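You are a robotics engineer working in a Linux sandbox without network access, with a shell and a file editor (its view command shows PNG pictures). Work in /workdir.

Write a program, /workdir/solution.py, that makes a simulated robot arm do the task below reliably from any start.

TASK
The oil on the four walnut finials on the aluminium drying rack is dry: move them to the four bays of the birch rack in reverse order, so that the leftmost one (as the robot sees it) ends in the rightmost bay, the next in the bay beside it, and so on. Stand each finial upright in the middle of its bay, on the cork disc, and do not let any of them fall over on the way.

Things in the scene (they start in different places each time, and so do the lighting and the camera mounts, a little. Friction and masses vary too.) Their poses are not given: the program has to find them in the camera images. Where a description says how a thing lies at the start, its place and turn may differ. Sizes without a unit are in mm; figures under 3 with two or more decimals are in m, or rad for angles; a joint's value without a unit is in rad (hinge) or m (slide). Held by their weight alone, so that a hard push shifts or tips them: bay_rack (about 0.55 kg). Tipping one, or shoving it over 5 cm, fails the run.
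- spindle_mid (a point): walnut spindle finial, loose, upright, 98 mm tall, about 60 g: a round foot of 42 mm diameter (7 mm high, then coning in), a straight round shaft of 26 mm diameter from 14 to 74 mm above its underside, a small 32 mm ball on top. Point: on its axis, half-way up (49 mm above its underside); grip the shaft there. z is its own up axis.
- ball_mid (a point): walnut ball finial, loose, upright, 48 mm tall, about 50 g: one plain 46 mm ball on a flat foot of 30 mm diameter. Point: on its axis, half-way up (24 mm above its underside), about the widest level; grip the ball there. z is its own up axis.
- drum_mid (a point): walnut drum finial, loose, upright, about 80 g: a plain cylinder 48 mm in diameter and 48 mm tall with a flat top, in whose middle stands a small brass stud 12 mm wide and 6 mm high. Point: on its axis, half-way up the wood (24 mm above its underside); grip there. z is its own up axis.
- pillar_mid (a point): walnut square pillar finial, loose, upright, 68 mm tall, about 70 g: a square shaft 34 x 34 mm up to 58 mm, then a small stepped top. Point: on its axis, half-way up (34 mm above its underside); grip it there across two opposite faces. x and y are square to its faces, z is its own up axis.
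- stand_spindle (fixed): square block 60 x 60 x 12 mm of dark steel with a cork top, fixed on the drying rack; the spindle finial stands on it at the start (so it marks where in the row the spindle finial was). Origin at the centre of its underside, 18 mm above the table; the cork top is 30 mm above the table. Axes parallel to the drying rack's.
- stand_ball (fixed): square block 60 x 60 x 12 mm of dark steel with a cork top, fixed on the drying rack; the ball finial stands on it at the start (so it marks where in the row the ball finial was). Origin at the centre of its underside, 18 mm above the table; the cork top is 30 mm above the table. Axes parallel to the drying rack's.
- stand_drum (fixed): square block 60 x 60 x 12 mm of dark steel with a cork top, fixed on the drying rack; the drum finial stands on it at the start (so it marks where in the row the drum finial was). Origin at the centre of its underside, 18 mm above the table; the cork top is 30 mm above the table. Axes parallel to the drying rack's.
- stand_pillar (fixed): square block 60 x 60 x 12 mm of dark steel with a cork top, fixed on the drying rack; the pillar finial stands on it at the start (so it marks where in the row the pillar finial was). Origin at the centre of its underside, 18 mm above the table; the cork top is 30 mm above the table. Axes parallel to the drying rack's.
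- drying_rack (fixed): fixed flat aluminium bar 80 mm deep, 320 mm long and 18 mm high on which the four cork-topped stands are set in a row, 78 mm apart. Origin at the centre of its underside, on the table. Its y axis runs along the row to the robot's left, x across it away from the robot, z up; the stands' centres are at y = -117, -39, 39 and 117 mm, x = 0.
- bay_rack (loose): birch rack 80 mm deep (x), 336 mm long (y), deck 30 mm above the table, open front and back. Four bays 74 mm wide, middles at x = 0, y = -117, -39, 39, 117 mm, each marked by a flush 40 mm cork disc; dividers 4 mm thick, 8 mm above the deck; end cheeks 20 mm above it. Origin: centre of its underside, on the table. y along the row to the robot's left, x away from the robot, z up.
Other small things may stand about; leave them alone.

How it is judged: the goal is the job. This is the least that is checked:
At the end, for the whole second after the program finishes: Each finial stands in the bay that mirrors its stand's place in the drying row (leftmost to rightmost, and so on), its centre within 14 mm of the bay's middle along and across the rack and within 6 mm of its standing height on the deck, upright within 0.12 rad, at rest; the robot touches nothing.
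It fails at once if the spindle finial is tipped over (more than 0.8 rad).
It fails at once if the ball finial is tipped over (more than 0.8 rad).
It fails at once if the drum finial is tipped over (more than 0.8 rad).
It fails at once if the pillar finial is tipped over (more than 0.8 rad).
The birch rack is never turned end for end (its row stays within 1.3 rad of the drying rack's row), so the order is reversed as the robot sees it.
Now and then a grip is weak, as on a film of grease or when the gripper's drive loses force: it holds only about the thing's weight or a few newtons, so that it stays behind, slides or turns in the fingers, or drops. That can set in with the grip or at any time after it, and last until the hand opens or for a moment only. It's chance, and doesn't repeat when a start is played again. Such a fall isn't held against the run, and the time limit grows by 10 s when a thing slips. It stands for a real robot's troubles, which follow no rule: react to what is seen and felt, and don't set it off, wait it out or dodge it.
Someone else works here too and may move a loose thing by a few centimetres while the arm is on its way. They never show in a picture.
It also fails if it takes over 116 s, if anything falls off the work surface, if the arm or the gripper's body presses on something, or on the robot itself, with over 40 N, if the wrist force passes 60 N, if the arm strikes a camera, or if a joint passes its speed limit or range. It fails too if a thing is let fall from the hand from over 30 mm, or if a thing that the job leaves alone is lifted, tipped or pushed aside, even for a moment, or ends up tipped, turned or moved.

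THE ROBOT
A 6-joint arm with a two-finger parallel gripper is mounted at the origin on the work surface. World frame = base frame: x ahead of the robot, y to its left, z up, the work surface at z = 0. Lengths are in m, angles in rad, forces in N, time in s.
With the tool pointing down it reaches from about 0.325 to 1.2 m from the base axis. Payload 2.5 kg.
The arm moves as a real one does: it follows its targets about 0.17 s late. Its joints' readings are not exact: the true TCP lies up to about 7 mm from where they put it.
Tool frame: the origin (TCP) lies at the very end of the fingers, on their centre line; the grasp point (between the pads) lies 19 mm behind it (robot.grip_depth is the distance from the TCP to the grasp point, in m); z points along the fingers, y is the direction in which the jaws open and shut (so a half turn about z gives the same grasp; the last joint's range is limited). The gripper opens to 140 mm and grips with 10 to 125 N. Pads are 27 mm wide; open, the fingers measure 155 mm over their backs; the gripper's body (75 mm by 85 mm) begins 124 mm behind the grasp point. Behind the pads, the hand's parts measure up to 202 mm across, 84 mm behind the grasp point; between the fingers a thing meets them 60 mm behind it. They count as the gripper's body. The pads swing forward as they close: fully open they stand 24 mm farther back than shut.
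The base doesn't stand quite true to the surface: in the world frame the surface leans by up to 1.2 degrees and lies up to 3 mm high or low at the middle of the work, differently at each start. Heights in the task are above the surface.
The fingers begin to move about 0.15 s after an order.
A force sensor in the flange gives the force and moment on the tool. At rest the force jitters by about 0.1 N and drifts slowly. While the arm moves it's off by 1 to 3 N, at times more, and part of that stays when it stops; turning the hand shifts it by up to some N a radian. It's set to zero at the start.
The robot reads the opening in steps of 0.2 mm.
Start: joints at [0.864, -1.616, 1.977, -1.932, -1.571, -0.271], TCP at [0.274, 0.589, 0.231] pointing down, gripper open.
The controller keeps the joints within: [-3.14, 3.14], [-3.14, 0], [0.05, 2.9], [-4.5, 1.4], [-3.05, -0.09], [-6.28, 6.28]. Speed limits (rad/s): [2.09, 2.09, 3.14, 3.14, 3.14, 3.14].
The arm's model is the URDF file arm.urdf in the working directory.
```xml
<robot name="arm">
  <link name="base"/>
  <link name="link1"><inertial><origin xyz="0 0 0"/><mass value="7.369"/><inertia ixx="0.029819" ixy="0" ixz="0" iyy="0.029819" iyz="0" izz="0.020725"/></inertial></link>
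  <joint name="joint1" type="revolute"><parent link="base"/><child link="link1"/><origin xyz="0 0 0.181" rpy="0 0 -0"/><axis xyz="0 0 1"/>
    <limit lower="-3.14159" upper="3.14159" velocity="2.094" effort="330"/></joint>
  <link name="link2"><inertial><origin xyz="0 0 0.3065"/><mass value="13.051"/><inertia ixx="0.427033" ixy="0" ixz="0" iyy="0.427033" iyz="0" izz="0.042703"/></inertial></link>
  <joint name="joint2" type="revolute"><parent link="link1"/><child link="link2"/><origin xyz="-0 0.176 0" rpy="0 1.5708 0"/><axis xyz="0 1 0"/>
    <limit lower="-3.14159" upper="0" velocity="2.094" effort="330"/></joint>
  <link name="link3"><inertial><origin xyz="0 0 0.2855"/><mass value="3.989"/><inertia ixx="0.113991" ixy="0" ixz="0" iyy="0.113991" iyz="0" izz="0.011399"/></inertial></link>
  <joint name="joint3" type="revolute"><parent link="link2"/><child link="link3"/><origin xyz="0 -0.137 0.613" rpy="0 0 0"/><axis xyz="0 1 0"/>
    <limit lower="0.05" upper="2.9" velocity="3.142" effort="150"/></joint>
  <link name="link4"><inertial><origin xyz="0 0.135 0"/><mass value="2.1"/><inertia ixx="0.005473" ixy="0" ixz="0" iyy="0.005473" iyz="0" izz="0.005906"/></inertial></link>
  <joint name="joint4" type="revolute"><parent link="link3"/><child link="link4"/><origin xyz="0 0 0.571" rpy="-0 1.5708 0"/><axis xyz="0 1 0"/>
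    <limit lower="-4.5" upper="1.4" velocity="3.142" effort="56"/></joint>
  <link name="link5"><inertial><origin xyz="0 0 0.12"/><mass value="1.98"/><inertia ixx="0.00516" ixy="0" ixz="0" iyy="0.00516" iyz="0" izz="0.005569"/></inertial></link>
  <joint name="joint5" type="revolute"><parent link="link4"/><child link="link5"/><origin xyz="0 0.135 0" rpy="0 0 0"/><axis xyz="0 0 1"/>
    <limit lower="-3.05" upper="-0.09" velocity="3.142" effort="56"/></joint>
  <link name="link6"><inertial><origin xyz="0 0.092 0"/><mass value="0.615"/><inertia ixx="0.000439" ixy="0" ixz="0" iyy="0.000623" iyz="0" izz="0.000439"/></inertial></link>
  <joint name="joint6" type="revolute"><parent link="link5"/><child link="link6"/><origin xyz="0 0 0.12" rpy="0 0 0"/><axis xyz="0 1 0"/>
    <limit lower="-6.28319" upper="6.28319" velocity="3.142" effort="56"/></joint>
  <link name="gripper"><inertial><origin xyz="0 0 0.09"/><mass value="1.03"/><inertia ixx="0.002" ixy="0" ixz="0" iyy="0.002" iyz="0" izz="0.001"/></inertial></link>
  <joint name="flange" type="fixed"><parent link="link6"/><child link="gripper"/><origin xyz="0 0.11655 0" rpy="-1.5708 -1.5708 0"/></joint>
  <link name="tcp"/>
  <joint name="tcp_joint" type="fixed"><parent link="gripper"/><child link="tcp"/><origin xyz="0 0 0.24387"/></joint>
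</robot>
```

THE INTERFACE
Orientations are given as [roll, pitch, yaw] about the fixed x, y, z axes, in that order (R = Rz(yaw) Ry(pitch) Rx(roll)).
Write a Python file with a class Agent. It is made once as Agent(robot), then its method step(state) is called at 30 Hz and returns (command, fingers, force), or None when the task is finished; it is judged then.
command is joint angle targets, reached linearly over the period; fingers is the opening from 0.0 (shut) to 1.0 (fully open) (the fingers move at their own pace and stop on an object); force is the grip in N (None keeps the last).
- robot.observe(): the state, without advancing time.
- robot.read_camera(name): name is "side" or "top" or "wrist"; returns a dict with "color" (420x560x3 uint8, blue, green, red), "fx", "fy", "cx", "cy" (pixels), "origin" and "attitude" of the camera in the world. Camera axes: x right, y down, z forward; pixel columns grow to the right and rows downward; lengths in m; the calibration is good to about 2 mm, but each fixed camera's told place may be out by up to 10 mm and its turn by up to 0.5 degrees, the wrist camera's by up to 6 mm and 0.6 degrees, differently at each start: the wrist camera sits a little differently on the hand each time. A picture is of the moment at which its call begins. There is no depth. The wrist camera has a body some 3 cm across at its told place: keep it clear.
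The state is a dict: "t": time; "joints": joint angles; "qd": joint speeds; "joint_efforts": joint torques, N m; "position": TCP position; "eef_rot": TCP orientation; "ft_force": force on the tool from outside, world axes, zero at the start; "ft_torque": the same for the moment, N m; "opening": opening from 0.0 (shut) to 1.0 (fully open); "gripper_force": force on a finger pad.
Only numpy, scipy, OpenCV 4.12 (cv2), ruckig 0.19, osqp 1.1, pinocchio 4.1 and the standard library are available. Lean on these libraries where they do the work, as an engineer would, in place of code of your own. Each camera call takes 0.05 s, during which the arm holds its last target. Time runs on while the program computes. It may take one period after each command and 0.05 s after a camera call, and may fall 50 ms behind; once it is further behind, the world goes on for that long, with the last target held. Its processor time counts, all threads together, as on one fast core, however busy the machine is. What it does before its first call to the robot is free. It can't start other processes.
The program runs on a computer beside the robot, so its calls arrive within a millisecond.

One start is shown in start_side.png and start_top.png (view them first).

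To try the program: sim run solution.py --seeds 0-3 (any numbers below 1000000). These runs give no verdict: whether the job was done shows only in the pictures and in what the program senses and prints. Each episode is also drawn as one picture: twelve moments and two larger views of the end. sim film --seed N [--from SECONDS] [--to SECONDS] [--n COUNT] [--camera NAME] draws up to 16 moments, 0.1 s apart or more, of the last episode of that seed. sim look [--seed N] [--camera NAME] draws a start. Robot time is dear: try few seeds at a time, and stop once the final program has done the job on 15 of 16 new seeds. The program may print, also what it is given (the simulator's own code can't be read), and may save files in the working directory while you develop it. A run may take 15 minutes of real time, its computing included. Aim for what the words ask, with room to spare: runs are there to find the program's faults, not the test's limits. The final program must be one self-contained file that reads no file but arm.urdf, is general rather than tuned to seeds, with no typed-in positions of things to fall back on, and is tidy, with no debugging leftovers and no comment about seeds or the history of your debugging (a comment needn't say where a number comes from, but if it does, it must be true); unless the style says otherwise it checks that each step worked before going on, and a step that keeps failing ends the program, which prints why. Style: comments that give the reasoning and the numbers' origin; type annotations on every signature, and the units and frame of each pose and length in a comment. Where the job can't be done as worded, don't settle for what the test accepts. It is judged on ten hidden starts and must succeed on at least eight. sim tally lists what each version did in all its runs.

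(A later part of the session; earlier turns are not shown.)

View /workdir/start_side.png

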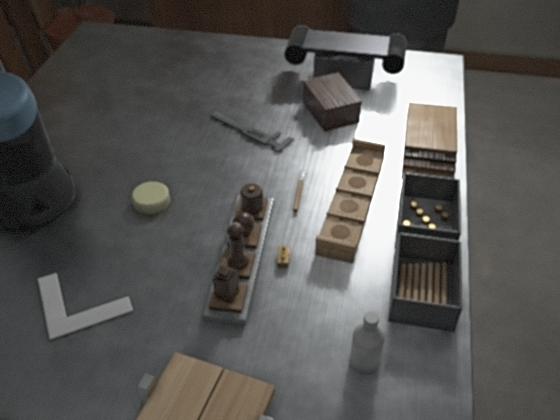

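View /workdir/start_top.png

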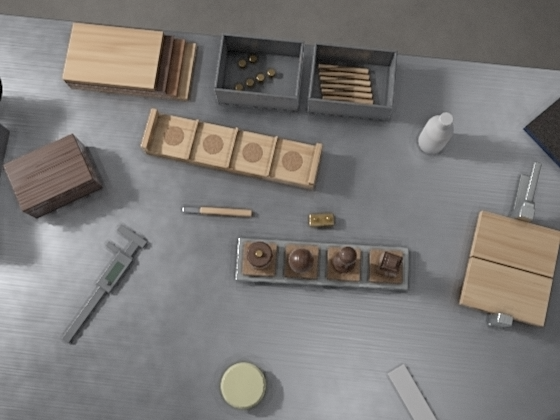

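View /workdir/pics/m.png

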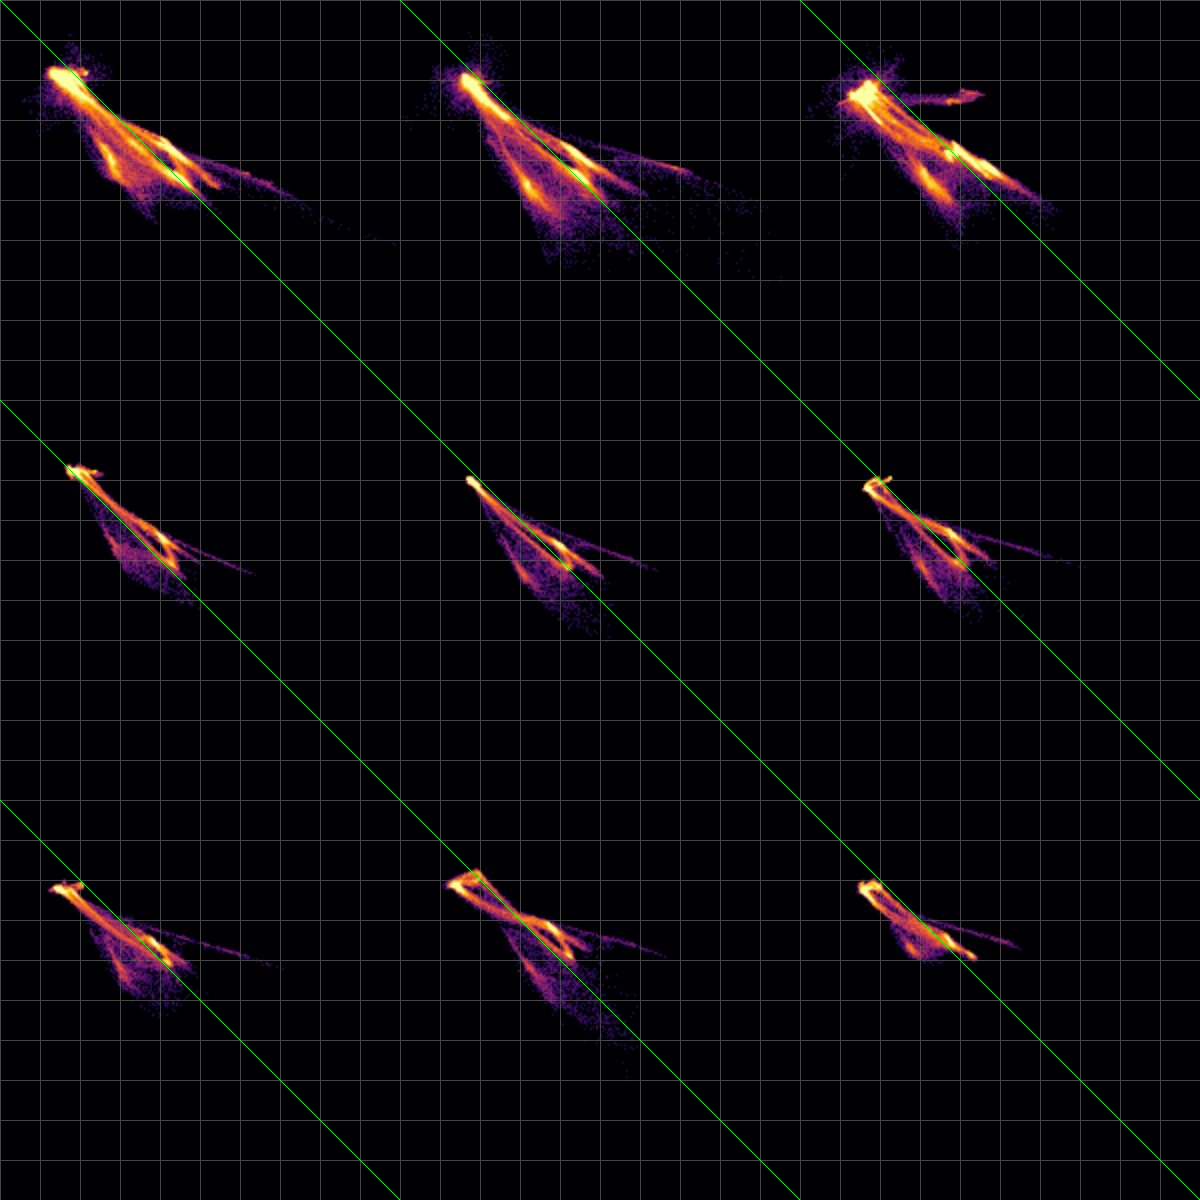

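```bash
cd /workdir; cat > dev/part1.py <<'E'
"""Move four finials from the drying rack to the birch rack, in reverse order.

The top camera finds the racks roughly. Everything exact comes from the wrist camera: outlines
of the known shapes are fitted to its pictures. It rides on the hand, so it shares the arm's
position error, and its mount is calibrated on the finger pads, which it always sees.

Units: m, rad, s, N; image positions in pixels. A pose is a pinocchio SE3, in the world (base)
frame unless its comment names another. A rack's or finial's own frame has its origin at the
centre of its underside, z up. Sizes of things and of the hand are from the task description
unless marked otherwise.
"""
from __future__ import annotations

import itertools
from dataclasses import dataclass, field
from typing import Any, Generator, Iterable, Sequence

import cv2
import numpy as np
import pinocchio as pin
import ruckig
from pinocchio import SE3
from scipy.optimize import least_squares, linear_sum_assignment

cv2.setNumThreads(1)  # all threads' time is charged, so more of them gain nothing

Array = np.ndarray
Command = tuple[Array, float, float]  # joint targets (rad), opening (0..1), grip force (N)
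Steps = Generator[Command, None, Any]  # an action: one command per control period

# ---------------------------------------------------------------------------------- geometry

ROW = (-0.117, -0.039, 0.039, 0.117)  # m, rack frame: y of the stands, and of the bays
DECK = 0.030  # m above the table: the stands' cork tops and the birch deck alike
CHEEK = 0.020  # m above the deck: the birch rack's highest parts
MAX_GAP = 0.140  # m between the pads, fully open
PAD_HALF_WIDTH = 0.0135  # m, along tool x
PAD_THICKNESS = 0.0075  # m, along tool y: (155 - 140) / 2
UP = np.array([0.0, 0.0, 1.0])


def shift(x: float = 0.0, y: float = 0.0, z: float = 0.0) -> SE3:
    """A pure translation (m)."""
    return SE3(np.eye(3), np.array([x, y, z], float))


def turn(roll: float = 0.0, pitch: float = 0.0, yaw: float = 0.0) -> SE3:
    """A pure rotation (rad), in the interface's roll-pitch-yaw convention."""
    return SE3(pin.rpy.rpyToMatrix(float(roll), float(pitch), float(yaw)), np.zeros(3))


def pose_of(position: Array, attitude: Array) -> SE3:
    """The pose at `position` (m) with `attitude` (roll, pitch, yaw)."""
    return shift(*position) * turn(*attitude)


def apply(pose: SE3, points: Array) -> Array:
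    """Points (..., 3; m) given in the frame `pose`, expressed in its parent frame."""
    return points @ pose.rotation.T + pose.translation


def box(x: Sequence[float], y: Sequence[float], z: Sequence[float]) -> Array:
    """The corners of a box with the given bounds (m)."""
    return np.array(list(itertools.product(x, y, z)), float)


def lathe(profile: Iterable[tuple[float, float]], sides: int = 32) -> Array:
    """Points of a solid turned about z, from its (radius, height) profile (m)."""
    angle = np.linspace(0, 2 * np.pi, sides, endpoint=False)
    return np.vstack([np.c_[r * np.cos(angle), r * np.sin(angle), np.full(sides, z)]
                      for r, z in profile])


def sphere(radius: float, height: float) -> Array:
    """Points of a sphere whose centre is `height` up the z axis (m)."""
    return lathe((radius * np.sin(a), height + radius * np.cos(a))
                 for a in np.linspace(0.05, np.pi - 0.05, 17))


@dataclass(eq=False)
class Shape:
    """How a thing looks: a union of convex parts, and flat marks on it (own frame, m)."""
    parts: list[Array]
    colour: str  # the View map that is high on the thing and low around it
    edge: str  # the View map whose steepest step is the exact outline
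    marks: list[Array] = field(default_factory=list)
    mark_colour: str = ""  # the View map that is high on a mark


@dataclass(eq=False)
class Finial:
    """One finial's fixed data. Lengths in m, heights above its underside."""
    name: str
    shape: Shape
    height: float
    radius: float  # of the circle around it, seen from above
    width: float  # between the pads when gripped
    tip_height: float  # where the finger tips go to grip it


def walnut(*parts: Array, marks: Sequence[Array] = ()) -> Shape:
    """The shape of a finial; its marks are brass."""
    return Shape(list(parts), "walnut", "walnut_edge", list(marks), "brass")


# The tips go 19 mm below the named grip point, but at least 9 mm clear of the cork.
SPINDLE = Finial("spindle", walnut(lathe([(0.021, 0), (0.021, 0.007), (0.013, 0.014)]),
                                   lathe([(0.013, 0.014), (0.013, 0.074)]),
                                   sphere(0.016, 0.082)), 0.098, 0.021, 0.026, 0.030)
BALL = Finial("ball", walnut(lathe([(0.015, 0), (0.015, 0.008)]), sphere(0.023, 0.025)),
              0.048, 0.023, 0.046, 0.009)
DRUM = Finial("drum", walnut(lathe([(0.024, 0), (0.024, 0.048)]),
                             marks=[lathe([(0.006, 0.048), (0.006, 0.054)])]),
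              0.054, 0.024, 0.048, 0.009)
# The widths of the pillar's two top steps are estimated from wrist pictures.
PILLAR = Finial("pillar", walnut(box((-0.017, 0.017), (-0.017, 0.017), (0, 0.058)),
                                 box((-0.013, 0.013), (-0.013, 0.013), (0.058, 0.063)),
                                 box((-0.008, 0.008), (-0.008, 0.008), (0.063, 0.068))),
                0.068, 0.024, 0.034, 0.015)
FINIALS = (SPINDLE, BALL, DRUM, PILLAR)

STANDS = Shape([box((-0.03, 0.03), (y - 0.03, y + 0.03), (DECK,)) for y in ROW], "wood", "wood")
BAY_RACK = Shape(
    [box((-0.04, 0.04), (-0.168, 0.168), (0, DECK))]
    + [box((-0.04, 0.04), (s * 0.154, s * 0.168), (0, DECK + CHEEK)) for s in (-1, 1)],
    "wood", "wood", [lathe([(0.020, DECK)]) + (0, y, 0) for y in ROW], "cork")


def pad_retreat(gap: float) -> float:
    """How far (m) behind the TCP the finger tips stand with the pads `gap` (m) apart.

    Each pad swings on an arc; radius 0.1 m from -0.049 rad gives the stated 24 mm at 140 mm.
    """
    sine = gap / 0.2 - 0.049
    return 0.1 * (np.cos(0.049) - np.sqrt(1 - sine ** 2))


def pads(gap: float) -> list[Array]:
    """The two pads (tool frame, m), `gap` apart; their 65 mm length is read from pictures."""
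    tip = -pad_retreat(gap)
    return [box((-PAD_HALF_WIDTH, PAD_HALF_WIDTH), (s * gap / 2, s * (gap / 2 + PAD_THICKNESS)),
                (tip - 0.065, tip)) for s in (-1, 1)]


def linkages(gap: float) -> list[Array]:
    """Hulls around the links behind each pad (tool frame, m), matched to wrist pictures."""
    tip = -pad_retreat(gap)
    return [np.vstack([box((-0.016, 0.016), (s * gap / 2, s * (gap / 2 + 0.034)),
                           (tip - 0.075, tip - 0.060)),
                       box((-0.020, 0.020), (s * 0.006, s * 0.065), (-0.150,))])
            for s in (-1, 1)]


# ------------------------------------------------------------------------------------ vision

def ramp(value: Array, low: float, high: float) -> Array:
    """0 at `low`, 1 at `high`, clipped beyond."""
    return np.clip((value - low) / (high - low), 0, 1)


def colour_maps(bgr: Array) -> dict[str, Array]:
    """Maps that tell the materials apart, from log colour ratios, which shadows hardly change.

    Measured in the pictures: ln(R/B) is about 0 on metal and above 0.35 on all wood and cork;
    `redness` is above 0.2 on walnut, below 0.05 on cork and birch, below -0.3 on brass.
    """
    blue, green, red = cv2.split(cv2.log(cv2.GaussianBlur(bgr.astype(np.float32), (0, 0), 0.9) + 4))
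    warmth = red - blue
    redness = (red + blue - 2 * green) / np.maximum(warmth, 0.15)
    walnut_map = ramp(warmth, 0.10, 0.25) * ramp(redness, 0.04, 0.18)
    return {"wood": ramp(warmth, 0.06, 0.36),
            "walnut": walnut_map,
            # Near its foot glossy walnut mirrors the cork's hue, but it stays darker.
            "walnut_edge": 0.5 * walnut_map - red,
            "cork": 3 * (warmth - green),  # a disc is both warmer and darker than the birch
            "brass": ramp(-redness, -0.1, 0.3),
            "dark": -2 * green}


@dataclass(eq=False)
class View:
    """One picture, with the pose it was taken from."""
    maps: dict[str, Array]
    focal: Array  # pixels: fx, fy
    centre: Array  # pixels: cx, cy
    pose: SE3  # of the camera
    hand: list[Array] = field(default_factory=list)  # convex parts that block the view, m

    def project(self, points: Array) -> Array:
        """Pixel positions (..., 2) of world points (..., 3; m)."""
        local = (points - self.pose.translation) @ self.pose.rotation
        return local[..., :2] / np.maximum(local[..., 2:], 0.01) * self.focal + self.centre

    def on_level(self, pixel: Array, z: float) -> Array:
        """The world point (m) at height `z` (m) that is seen at `pixel`."""
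        ray = self.pose.rotation @ np.r_[(pixel - self.centre) / self.focal, 1.0]
        return self.pose.translation + ray * (z - self.pose.translation[2]) / ray[2]

    def cover(self, parts: Iterable[Array]) -> Array:
        """A mask of the pixels covered by convex `parts` (world frame, m)."""
        mask = np.zeros(self.maps["dark"].shape, np.uint8)
        for part in parts:
            hull = cv2.convexHull(self.project(part).astype(np.float32))
            cv2.fillConvexPoly(mask, np.round(hull * 16).astype(np.int32), 1, shift=4)
        return mask

    def clear_of(self, parts: Sequence[Array]) -> Array:
        """A mask of the pixels well clear of the hand, of `parts` and of the picture's rim."""
        blocked = self.cover([*self.hand, *parts])
        blocked[[0, -1], :] = blocked[:, [0, -1]] = 1
        return cv2.dilate(blocked, np.ones((7, 7), np.uint8)) == 0


def at(image: Array, pixels: Array) -> Array:
    """The values of `image` nearest to `pixels` (..., 2); outside it, those on its rim."""
    return image[np.clip(pixels[..., 1] + 0.5, 0, image.shape[0] - 1).astype(np.intp),
                 np.clip(pixels[..., 0] + 0.5, 0, image.shape[1] - 1).astype(np.intp)]


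def placed(shape: Shape, pose: SE3) -> list[Array]:
    """The convex parts (world frame, m) of `shape` standing at `pose`."""
    return [apply(pose, part) for part in shape.parts]


def outline(parts: Sequence[Array], pose: SE3, view: View, spacing: float) -> tuple[Array, Array]:
    """Points (own frame, m) on the silhouette of `parts` at `pose`, and their outward normals
    in the picture. They lie `spacing` pixels apart."""
    points, normals, hulls = [], [], []
    for part in parts:
        pixels = view.project(apply(pose, part))
        order = cv2.convexHull(pixels.astype(np.float32), returnPoints=False)[:, 0]
        order = np.r_[order, order[0]]
        sides = np.diff(pixels[order], axis=0)
        lengths = np.linalg.norm(sides, axis=1) + 1e-9
        ends = np.r_[0, np.cumsum(lengths)]
        along = np.arange(spacing / 2, ends[-1], spacing)
        side = np.searchsorted(ends, along) - 1
        share = ((along - ends[side]) / lengths[side])[:, None]
        points.append(part[order[side]] * (1 - share) + part[order[side + 1]] * share)
        outward = np.c_[sides[:, 1], -sides[:, 0]] / lengths[:, None]
        normals.append(outward[side])
        hulls.append((outward, np.sum(outward * pixels[order[:-1]], axis=1)))
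    points, normals = np.vstack(points), np.vstack(normals)
    # A point is on the silhouette of the union if the pixel just outside it lies in no part.
    outside = view.project(apply(pose, points)) + normals
    keep = np.all([np.max(outside @ n.T - d, axis=1) > 0 for n, d in hulls], axis=0)
    return points[keep], normals[keep]


def edges(shape: Shape, pose: SE3, view: View, spacing: float,
          exact: bool) -> list[tuple[Array, Array, Array]]:
    """(map, points, normals) for the silhouette of `shape` and for the marks that face us."""
    found = [(view.maps[shape.edge if exact else shape.colour],
              *outline(shape.parts, pose, view, spacing))]
    if shape.marks and pose.rotation[:, 2] @ (view.pose.translation - pose.translation) > 0.05:
        found.append((view.maps[shape.mark_colour], *outline(shape.marks, pose, view, spacing)))
    return found


def grid(*reaches: float, step: float) -> Array:
    """Offsets (n, 3; m), `step` apart, out to the given reach along x, y and z."""
    return box(*(np.arange(-round(r / step), round(r / step) + 1) * step for r in reaches))


def search(shape: Shape, guesses: Iterable[SE3], offsets: Array, views: Sequence[View],
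           others: Sequence[Array] = (), spacing: float = 6.0) -> tuple[SE3, float]:
    """Try each guessed pose at each world offset (m); return the best pose and its score.

    The score is the mean step in colour across the outline, about 1 for a perfect match.
    Hidden points count as a middling 0.3, so that hiding is neither sought nor shunned.
    """
    clear = [view.clear_of(others) for view in views]
    best, best_score = SE3.Identity(), -np.inf
    for guess in guesses:
        steps = []
        for view, seen in zip(views, clear):
            for image, points, normals in edges(shape, guess, view, spacing, exact=False):
                pixels = view.project(apply(guess, points) + offsets[:, None])
                step = at(image, pixels - 3 * normals) - at(image, pixels + 3 * normals)
                steps.append(np.where(at(seen, pixels), np.clip(step, -1, 1), 0.3))
        scores = np.hstack(steps).mean(axis=1)
        if scores.max() > best_score:
            best, best_score = shift(*offsets[scores.argmax()]) * guess, float(scores.max())
    return best, best_score


def nearest_step(image: Array, pixels: Array, normals: Array, reach: float) -> Array:
    """How far (pixels) along each normal `image` falls most steeply; NaN where it doesn't."""
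    along = np.arange(-reach - 1, reach + 1.1, 0.5)
    probes = (pixels[:, None] + along[:, None] * normals[:, None]).astype(np.float32)
    profile = cv2.remap(image, probes, None, cv2.INTER_LINEAR, borderMode=cv2.BORDER_REPLICATE)
    fall, along = profile[:, :-2] - profile[:, 2:], along[1:-1]
    left, middle, right = fall[:, :-2], fall[:, 1:-1], fall[:, 2:]
    # A fall of 0.04 per pixel stands clear of the noise; nearer steps are preferred.
    peaks = (middle >= left) & (middle > right) & (middle > 0.04)
    weight = peaks * middle * np.exp(-0.5 * (along[1:-1] / reach) ** 2)
    pick = np.arange(len(pixels)), weight.argmax(axis=1)
    bend = np.minimum(left[pick] - 2 * middle[pick] + right[pick], -1e-6)
    distance = along[1:-1][pick[1]] + 0.25 * (left[pick] - right[pick]) / bend
    return np.where(peaks[pick], distance, np.nan)


def refine(shape: Shape, guess: SE3, spread: Sequence[float], views: Sequence[View],
           others: Sequence[Array] = ()) -> tuple[SE3, float]:
    """Fit the outline of `shape` to the edges in `views`, starting from the pose `guess`.

    `spread` is how uncertain the guess is, in its own frame: x, y, z (m), then turns about
    them (rad). Returns the pose and the share of the visible outline that lies on an edge.
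    """
    clear = [view.clear_of(others) for view in views]

    def moved(x: Array) -> SE3:
        delta = x[:6] * spread
        return guess * SE3(pin.exp3(delta[3:]), delta[:3])

    def misses(x: Array) -> Array:
        # x[6] lets blur fatten or thin the outline, which would else be taken for distance.
        pose = moved(x)
        return np.concatenate([np.sum(view.project(apply(pose, points)) * normals, axis=1)
                               + 0.5 * x[6] - target for view, points, normals, target in matches])

    def residuals(x: Array) -> Array:
        miss = misses(x)  # Cauchy loss, halved since neighbouring points err alike
        return np.r_[0.5 * np.sign(miss) * np.sqrt(np.log1p(miss ** 2)), x]

    x = np.zeros(7)
    for reach in (6.0, 3.0, 2.0):
        matches, visible, pose = [], 0, moved(x)
        for view, seen in zip(views, clear):
            for image, points, normals in edges(shape, pose, view, 4.0, exact=True):
                pixels = view.project(apply(pose, points))
                distance = nearest_step(image, pixels, normals, reach)
                visible += at(seen, pixels).sum()
                use = at(seen, pixels) & np.isfinite(distance)
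                target = np.sum(pixels * normals, axis=1) + distance
                matches.append((view, points[use], normals[use], target[use]))
        if visible < 15:
            return guess, 0.0
        x = least_squares(residuals, x, method="lm", ftol=1e-3, max_nfev=60).x
    return moved(x), float(np.sum(np.abs(misses(x)) < 1.5) / visible)


def rough_rack(shape: Shape, view: View, others: Sequence[Array] = ()) -> tuple[SE3, float]:
    """Find a rack anywhere in the top picture: wood within its footprint, metal around it."""
    cell = 0.005  # m
    xs, ys = np.arange(0.25, 1.0, cell), np.arange(-0.55, 0.55, cell)  # the top camera's field
    pixels = view.project(box(xs, ys, (DECK,)).reshape(len(xs), len(ys), 3))
    wood = at(view.maps["wood"] * view.clear_of(others), pixels)
    window = grid(0.19, 0.19, 0, step=cell)
    side = round(np.sqrt(len(window)))
    best, best_score = SE3.Identity(), -np.inf
    for yaw in np.arange(-0.8, 0.81, 0.05):  # the row runs roughly from right to left
        local = apply(turn(yaw=-yaw), window)[:, :2]
        beyond = np.min([np.max(np.maximum(part[:, :2].min(0) - local, local - part[:, :2].max(0)),
                                axis=1) for part in shape.parts], axis=0)
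        inside, around = beyond < 0, (beyond > 0.004) & (beyond < 0.018)
        kernel = (inside / inside.sum() - around / around.sum()).reshape(side, side)
        _, score, _, (j, i) = cv2.minMaxLoc(cv2.filter2D(wood, -1, kernel.astype(np.float32)))
        if score > best_score:
            best, best_score = shift(xs[i], ys[j]) * turn(yaw=yaw), score
    return best, best_score


def mount_error(views: Sequence[View], told_mount: SE3) -> tuple[SE3, float]:
    """The correction (tool frame) to the wrist camera's told mount, and the fit's support.

    The views are taken with the hand wide open; averaging them blurs all but the fingers.
    """
    dark = np.mean([view.maps["dark"] for view in views], axis=0)
    view = View({"dark": dark}, views[0].focal, views[0].centre, told_mount, linkages(MAX_GAP))
    shape = Shape(pads(MAX_GAP), "dark", "dark")
    # 6 mm of place and 0.6 degrees of turn shift the pads by up to 9 mm.
    rough, _ = search(shape, [SE3.Identity()], grid(0.009, 0.009, 0.0075, step=0.0015), [view])
    seen, support = refine(shape, rough, (0.003,) * 3 + (0.005,) * 3, [view])
    return seen.inverse(), support
E
cat > dev/viz.py <<'E'
from part1 import *
def draw(im,view,shape,pose,col=(0,255,0),k=2):
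    for _,p,n in edges(shape,pose,view,4.,True):
        for u in view.project(apply(pose,p)): cv2.circle(im,tuple(np.round(((u+.5)*k-.5)*16).astype(int)),14,col,-1,cv2.LINE_AA,4)
def big(im,k=2): return cv2.resize(im,None,fx=k,fy=k,interpolation=cv2.INTER_CUBIC)
def fmt(p): return f"{np.round(p.translation*1000,1)} {np.round(np.degrees(pin.rpy.matrixToRpy(p.rotation)),2)}"
E
cat > dev/t4.py <<'E'
import sys,glob,pickle,time;sys.path.insert(0,'dev')
from viz import *
Ls=[pickle.load(open(f,'rb')) for f in sorted(glob.glob('data/c_*'))]
def mk(c): return View(colour_maps(c['color']),np.array([c['fx'],c['fy']]),np.array([c['cx'],c['cy']]),pose_of(c['origin'],c['attitude']))
for n,L in enumerate(Ls):
    t=time.time();top=mk(L[0]['top']);dry,s1=rough_rack(STANDS,top);bay,s2=rough_rack(BAY_RACK,top,placed(STANDS,dry));print(fmt(dry),s1,fmt(bay),s2,time.time()-t)
    V=[mk(d['wrist']) for d in L];T=[pose_of(d['st']['position'],d['st']['eef_rot']) for d in L]
    told=T[0].inverse()*V[0].pose
    t=time.time();E,s=mount_error(V[:2],told);print('mount',fmt(E),s,time.time()-t)
    for v,tt,d in zip(V,T,L):
        v.pose=tt*E*tt.inverse()*v.pose;g=d['st']['opening']*.14;v.hand=[apply(tt,p) for p in pads(g)+linkages(g)]
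    out=[]
    for sh,p,vs in ((STANDS,dry,[1]),(STANDS,dry,[1,6]),(STANDS,dry,[3,5]),(BAY_RACK,bay,[6]),(BAY_RACK,bay,[6,7,8])):
        t=time.time();vv=[V[i] for i in vs]
        p,sc=search(sh,[p*turn(yaw=a) for a in np.arange(-.15,.16,.03)],grid(.04,.04,0,step=.004),vv,spacing=14);t1=time.time()-t
        p,su=refine(sh,p,(.005,.005,.006,.012,.012,.03),vv);print(vs,fmt(p),round(sc,2),round(su,2),round(t1,2),round(time.time()-t,2))
        if sh is STANDS: D=p
        else: B=p;print('  deck at bay 3',(p*shift(0,.117,.03)).translation[2],'touch',L[9]['st']['position'][2])
    ims=[big(d['wrist']['color']) for d in L]
    t=time.time();S=np.zeros((4,4));P={}
    for k in range(4):
        for j,f in enumerate(FINIALS):
            P[k,j],S[k,j]=search(f.shape,[D*shift(0,ROW[k],DECK)*turn(yaw=a) for a in (np.arange(-.75,.8,.25) if f is PILLAR else [0])],grid(.012,.012,0,step=.002),[V[1],V[6]])
    print(S.round(2),time.time()-t)
    for k,j in zip(*linear_sum_assignment(-S)):
        f=FINIALS[j]
        for vs in ([1,6],[5-k]):
            t=time.time();p,su=refine(f.shape,P[k,j],(.004,.004,.001,.001,.001,.2 if f is PILLAR else 1e-3),[V[i] for i in vs]);print(f.name,fmt(D.inverse()*p),round(su,2),round(time.time()-t,3))
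        for i in (3,6,7):draw(ims[i],V[i],f.shape,p)
    for i in (0,3,6,7):
        draw(ims[i],V[i],STANDS,D,(255,255,0));draw(ims[i],V[i],BAY_RACK,B,(255,0,0));draw(ims[i],V[i],Shape(V[i].hand,'dark','dark'),SE3.Identity(),(0,0,255))
    cv2.imwrite(f'pics/m{n}.png',np.vstack([np.hstack([ims[0],ims[3]]),np.hstack([ims[6],ims[7]])]))
E
python3 dev/t4.py
```

View /workdir/pics/m0.png

```text
[595. -65.   0.] [ 0.   -0.    5.73] 0.8374912738800049 [450.   5.   0.] [ 0.    0.   -2.86] 0.8893923163414001 0.9619495868682861
mount [2.2 3.8 4.6] [ 0.07  0.03 -0.11] 0.7195121951219512 0.5774691104888916
[1] [606.6 -83.1  -3.5] [-0.44 -0.01  6.89] 0.78 0.9 0.06 0.08
[1, 6] [ 6.066e+02 -8.190e+01 -4.000e-01] [-0.36 -0.06  6.79] 0.68 0.69 0.11 0.14
[3, 5] [605.8 -83.2  -4.9] [-0.24  0.17  6.24] 0.55 0.64 0.15 0.19
[6] [461.6  -9.8   2.5] [ 0.19  0.17 -0.84] 0.77 0.91 0.09 0.12
  deck at bay 3 0.0329363674867727 touch 0.05006126106098791
[6, 7, 8] [461.2  -9.7   2.4] [ 0.03  0.31 -1.09] 0.53 0.83 0.35 0.43
  deck at bay 3 0.032439649255548486 touch 0.05006126106098791
[[0.34 0.63 0.34 0.38]
 [0.62 0.56 0.41 0.51]
 [0.41 0.46 0.29 0.69]
 [0.33 0.37 0.6  0.34]] 0.15245914459228516
ball [   2.6 -121.3   29.9] [-0. -0.  0.] 0.97 0.019
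ball [   1.  -120.7   29.9] [-0. -0. -0.] 0.77 0.02
spindle [  2.  -42.9  30.1] [ 0.  0. -0.] 0.85 0.022
spindle [  1.6 -43.   30.2] [0.01 0.   0.  ] 0.92 0.019
pillar [ 1.4 36.6 30.3] [-0.   -0.   12.46] 0.87 0.022
pillar [ 1.4 35.4 30. ] [ 0.   -0.   14.14] 0.95 0.013
drum [  0.7 120.3  29.6] [ 0. -0.  0.] 0.69 0.033
drum [  2.8 120.1  29.9] [-0.  0. -0.] 0.78 0.022
[550. -90.   0.] [ 0.    0.   -5.73] 0.8662078976631165 [680. -25.   0.] [ 0.    0.   -5.73] 0.8965873122215271 0.9079751968383789
mount [ 4.3 -1.5  2.5] [-0.02  0.04  0.02] 0.725 0.05308365821838379
[1] [546.9 -91.8  -5.7] [ 0.39  0.   -5.53] 0.8 0.84 0.06 0.08
[1, 6] [546.8 -91.9  -6.2] [ 0.68  0.07 -5.53] 0.66 0.85 0.11 0.14
[3, 5] [545.6 -92.1  -5.9] [ 0.47  0.15 -5.74] 0.6 0.77 0.15 0.18
[6] [695.5 -37.8   3.3] [ 0.76 -0.19 -6.03] 0.85 0.98 0.09 0.12
  deck at bay 3 0.03487390335436042 touch 0.050052913979067665
[6, 7, 8] [694.2 -38.3   2.1] [ 0.63 -0.25 -6.35] 0.48 0.78 0.28 0.36
  deck at bay 3 0.033364891115198934 touch 0.050052913979067665
[[0.32 0.42 0.54 0.5 ]
 [0.6  0.42 0.36 0.51]
 [0.42 0.53 0.35 0.76]
 [0.42 0.9  0.43 0.51]] 0.12247920036315918
drum [   1.7 -118.7   29.9] [-0. -0.  0.] 0.89 0.025
drum [  -0.2 -118.1   29.8] [-0. -0.  0.] 0.86 0.017
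spindle [ -0.1 -41.5  30.1] [ 0. -0. -0.] 0.83 0.018
spindle [ -1.9 -41.3  30.1] [ 0.   -0.01 -0.  ] 0.74 0.017
pillar [ 2.  38.3 30.1] [0.   0.   4.07] 0.8 0.021
pillar [ 1.5 37.4 30.2] [ 0.   -0.    3.23] 0.87 0.013
ball [ -1.  118.5  30.1] [ 0. -0. -0.] 1.0 0.019
ball [ -0.8 118.2  30.1] [ 0. -0. -0.] 0.98 0.011
[525.  55.   0.] [ 0.    0.   -2.86] 0.6651613712310791 [700.  95.   0.] [ 0.    0.   -2.86] 0.8156932592391968 0.7171728610992432
mount [ 0.1 -2.2  8. ] [-0.24  0.02  0.37] 0.7261904761904762 0.047174930572509766
[1] [532.9  53.7  -0.6] [-0.2   0.01 -1.58] 0.88 0.94 0.05 0.07
[1, 6] [532.7  53.2  -0.9] [-0.13  0.41 -1.64] 0.73 0.87 0.09 0.12
[3, 5] [532.1  53.6  -2. ] [-0.27 -0.05 -1.83] 0.59 0.83 0.12 0.15
[6] [712.1  91.3   4.5] [ 0.39 -0.02 -2.21] 0.86 0.97 0.08 0.1
  deck at bay 3 0.03528348309686392 touch 0.050031762773972734
[6, 7, 8] [711.3  91.1   2.8] [ 0.03  0.   -2.67] 0.59 0.85 0.31 0.38
  deck at bay 3 0.03287296196898576 touch 0.050031762773972734
[[0.61 0.45 0.32 0.43]
 [0.39 0.86 0.3  0.46]
 [0.46 0.59 0.27 0.79]
 [0.41 0.48 0.88 0.56]] 0.13385367393493652
spindle [  -1.4 -119.1   30. ] [ 0.  0. -0.] 0.96 0.019
spindle [  -2.6 -117.6   30. ] [0.01 0.01 0.  ] 0.98 0.014
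ball [  0.7 -42.2  30.3] [-0.  0.  0.] 0.87 0.019
ball [  0.2 -41.4  29.9] [-0.  0. -0.] 0.92 0.014
pillar [ 3.1 36.2 30.3] [-0.   -0.   14.48] 0.68 0.024
pillar [ 3.  36.9 29.9] [-0.    0.   13.19] 0.96 0.015
drum [ -0.4 117.1  30.1] [ 0.  0. -0.] 0.76 0.026
drum [1.000e-01 1.169e+02 2.980e+01] [-0.  0. -0.] 0.9 0.016
```

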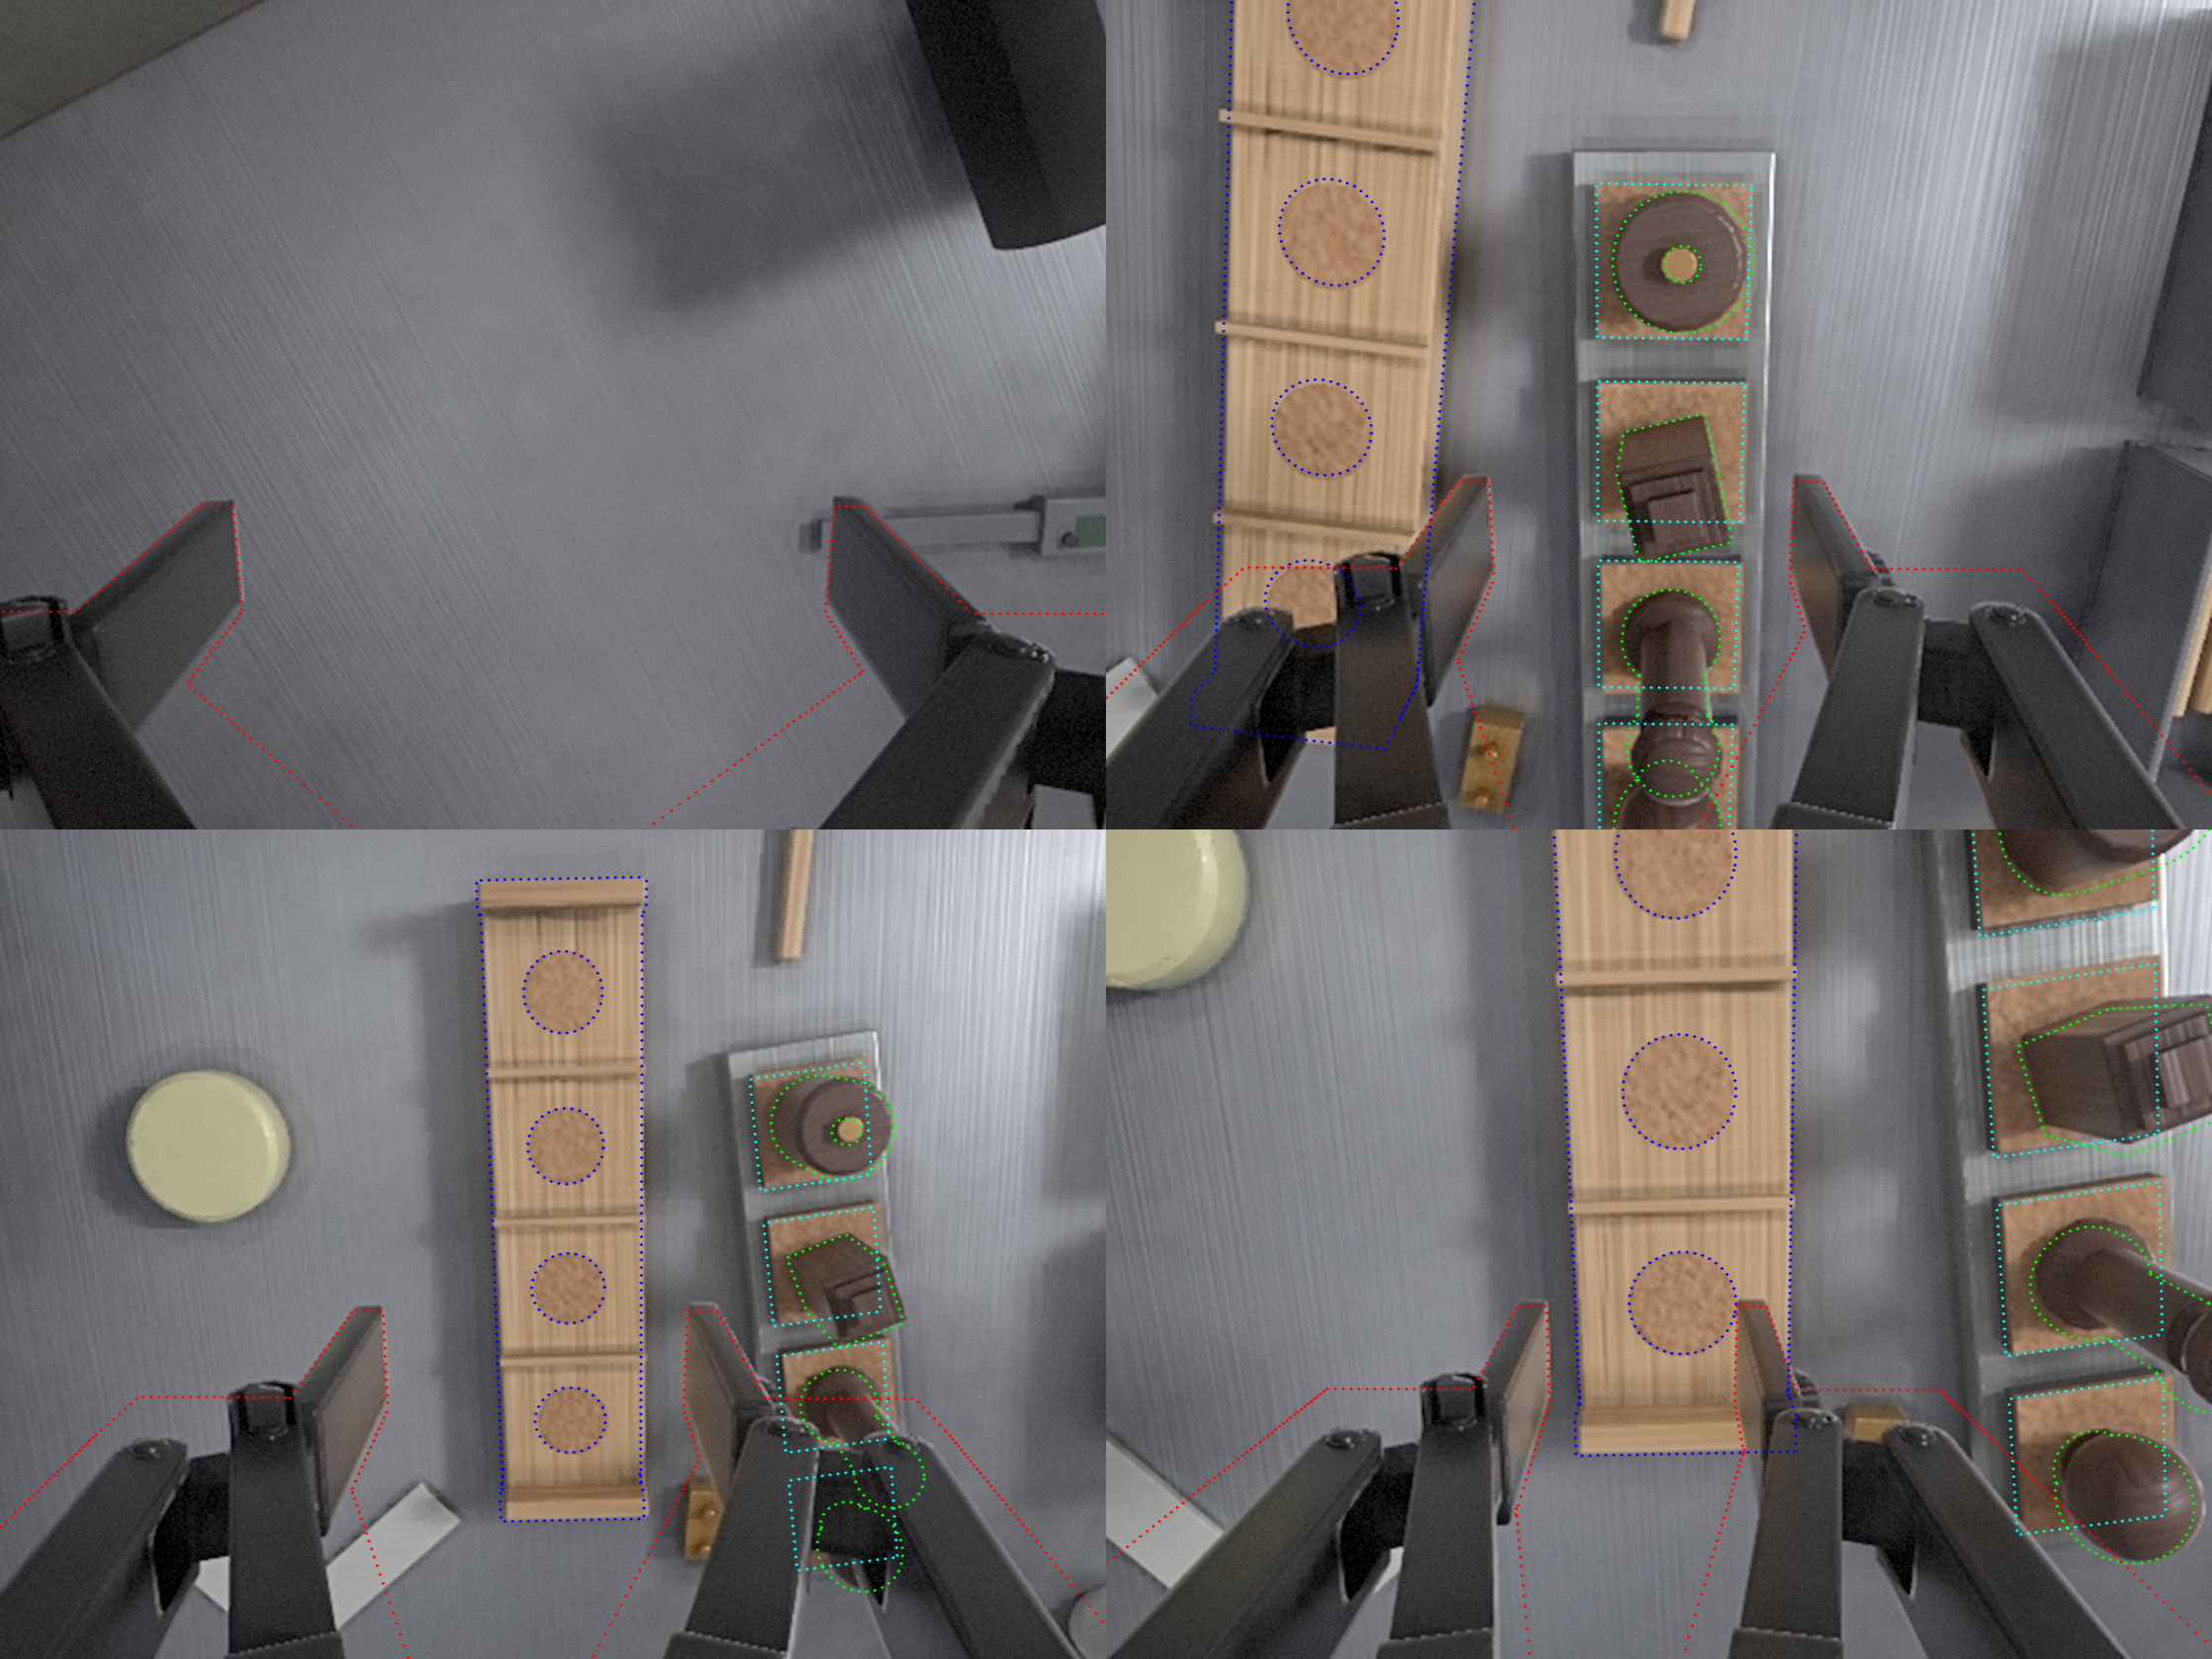

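```bash
cd /workdir; cat > dev/t5.py <<'E'
import sys,glob,pickle,time;sys.path.insert(0,'dev')
from viz import *
import part1
Ls=[pickle.load(open(f,'rb')) for f in sorted(glob.glob('data/c_*'))]
K=[0.]
def project(self,points):
    l=(points-self.pose.translation)@self.pose.rotation;n=l[...,:2]/np.maximum(l[...,2:],.01)
    return n*(1+K[0]*np.minimum((n**2).sum(-1,keepdims=True),1))*self.focal+self.centre
View.project=project
def mk(c): return View(colour_maps(c['color']),np.array([c['fx'],c['fy']]),np.array([c['cx'],c['cy']]),pose_of(c['origin'],c['attitude']))
for n,L in enumerate(Ls):
  K[0]=0
  top=mk(L[0]['top']);dry,s1=rough_rack(STANDS,top);bay,s2=rough_rack(BAY_RACK,top,placed(STANDS,dry))
  V=[mk(d['wrist']) for d in L];T=[pose_of(d['st']['position'],d['st']['eef_rot']) for d in L]
  P0=[v.pose for v in V];told=T[0].inverse()*V[0].pose
  K[0]=-.03
  E,s=mount_error(V[:2],told)
  for v,p0,tt,d in zip(V,P0,T,L):
        v.pose=tt*E*tt.inverse()*p0;g=d['st']['opening']*.14;v.hand=[apply(tt,p) for p in pads(g)+linkages(g)]
  M=[]
  for j,(sh,p,vs) in enumerate(((STANDS,dry,range(1,8)),(BAY_RACK,bay,range(3 if n==1 else 1,9)))):
    for i in vs:
        q,sc=search(sh,[p*turn(yaw=a) for a in np.arange(-.09,.1,.03)],grid(.04,.04,0,step=.004),[V[i]],spacing=14)
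        q,su=refine(sh,q,(.005,.005,.006,.012,.012,.03),[V[i]])
        if su<.7 or sc<.42: continue
        if i in(1,6): 
            if j==0 and i==1:D=q
            if j==1 and i==6:B=q
        seen=V[i].clear_of([])
        for im,pt,nr in edges(sh,q,V[i],4.,True):
            px=V[i].project(apply(q,pt));d=nearest_step(im,px,nr,2.);u=at(seen,px)&np.isfinite(d)
            M.append((j,i,pt[u],nr[u],(px*nr).sum(1)[u]+d[u]))
  def res(x):
    K[0]=x[0];out=[]
    ps=[D*SE3(pin.exp3(x[7:10]),x[4:7]),B*SE3(pin.exp3(x[13:16]),x[10:13])]
    C=SE3(pin.exp3(x[19:22]),x[16:19])
    for j,i,pt,nr,tg in M:
        if j==0:
            c=np.zeros_like(pt);c[:,2]=.03;c[:,1]=np.array(ROW)[np.abs(pt[:,1:2]-ROW).argmin(1)];pt=c+(pt-c)*(1+x[1]/.06)
        V[i].pose=T[i]*C*E*T[i].inverse()*P0[i]
        out.append((V[i].project(apply(ps[j],pt))*nr).sum(1)+x[2+j]-tg)
    return np.concatenate(out+[x[16:19]/.0003,x[19:22]/.005])
  x0=np.zeros(22);x0[0]=-.03
  r=least_squares(res,x0,loss='soft_l1',f_scale=.5,x_scale='jac');x=r.x
  print('k1,size,bias',x[:4].round(4),'med',np.median(abs(r.fun)),len(M),'C',x[16:].round(4))
  print(fmt(D*SE3(pin.exp3(x[7:10]),x[4:7])),fmt(B*SE3(pin.exp3(x[13:16]),x[10:13])),(B*SE3(pin.exp3(x[13:16]),x[10:13])*shift(0,.117,.03)).translation[2],fmt(E))
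E
python3 dev/t5.py
```

```text
k1,size,bias [-0.0016  0.      1.085   0.522 ] med 0.3690765875985562 20 C [-0.0001 -0.0024  0.     -0.0019  0.0008  0.0175]
[604.  -83.8  -5.4] [-0.9   0.45  5.8 ] [460.7 -10.    1.4] [-0.04 -1.6  -1.66] 0.031292126244895614 [2.1 3.8 5.7] [ 0.09  0.04 -0.14]
k1,size,bias [-0.0199  0.0007  0.2822  0.2938] med 0.4507131882919708 18 C [-0.     -0.     -0.      0.0081 -0.0034  0.0055]
[543.6 -92.2  -3.7] [ 0.47  2.   -5.88] [693.3 -38.7   1.9] [ 1.09 -0.52 -6.45] 0.03412124856924284 [ 4.  -1.5  3.4] [-0.01  0.04  0.02]
k1,size,bias [-1.100e-03  2.000e-04  4.917e-01  4.065e-01] med 0.379629806660418 22 C [ 0.     -0.      0.      0.0047  0.0019  0.0075]
[532.2  53.5  -2.7] [-0.59 -1.27 -1.99] [710.1  91.2   2.6] [ 0.17  1.39 -2.66] 0.03295444703929997 [-0.2 -2.2  8.7] [-0.24  0.02  0.35]
```

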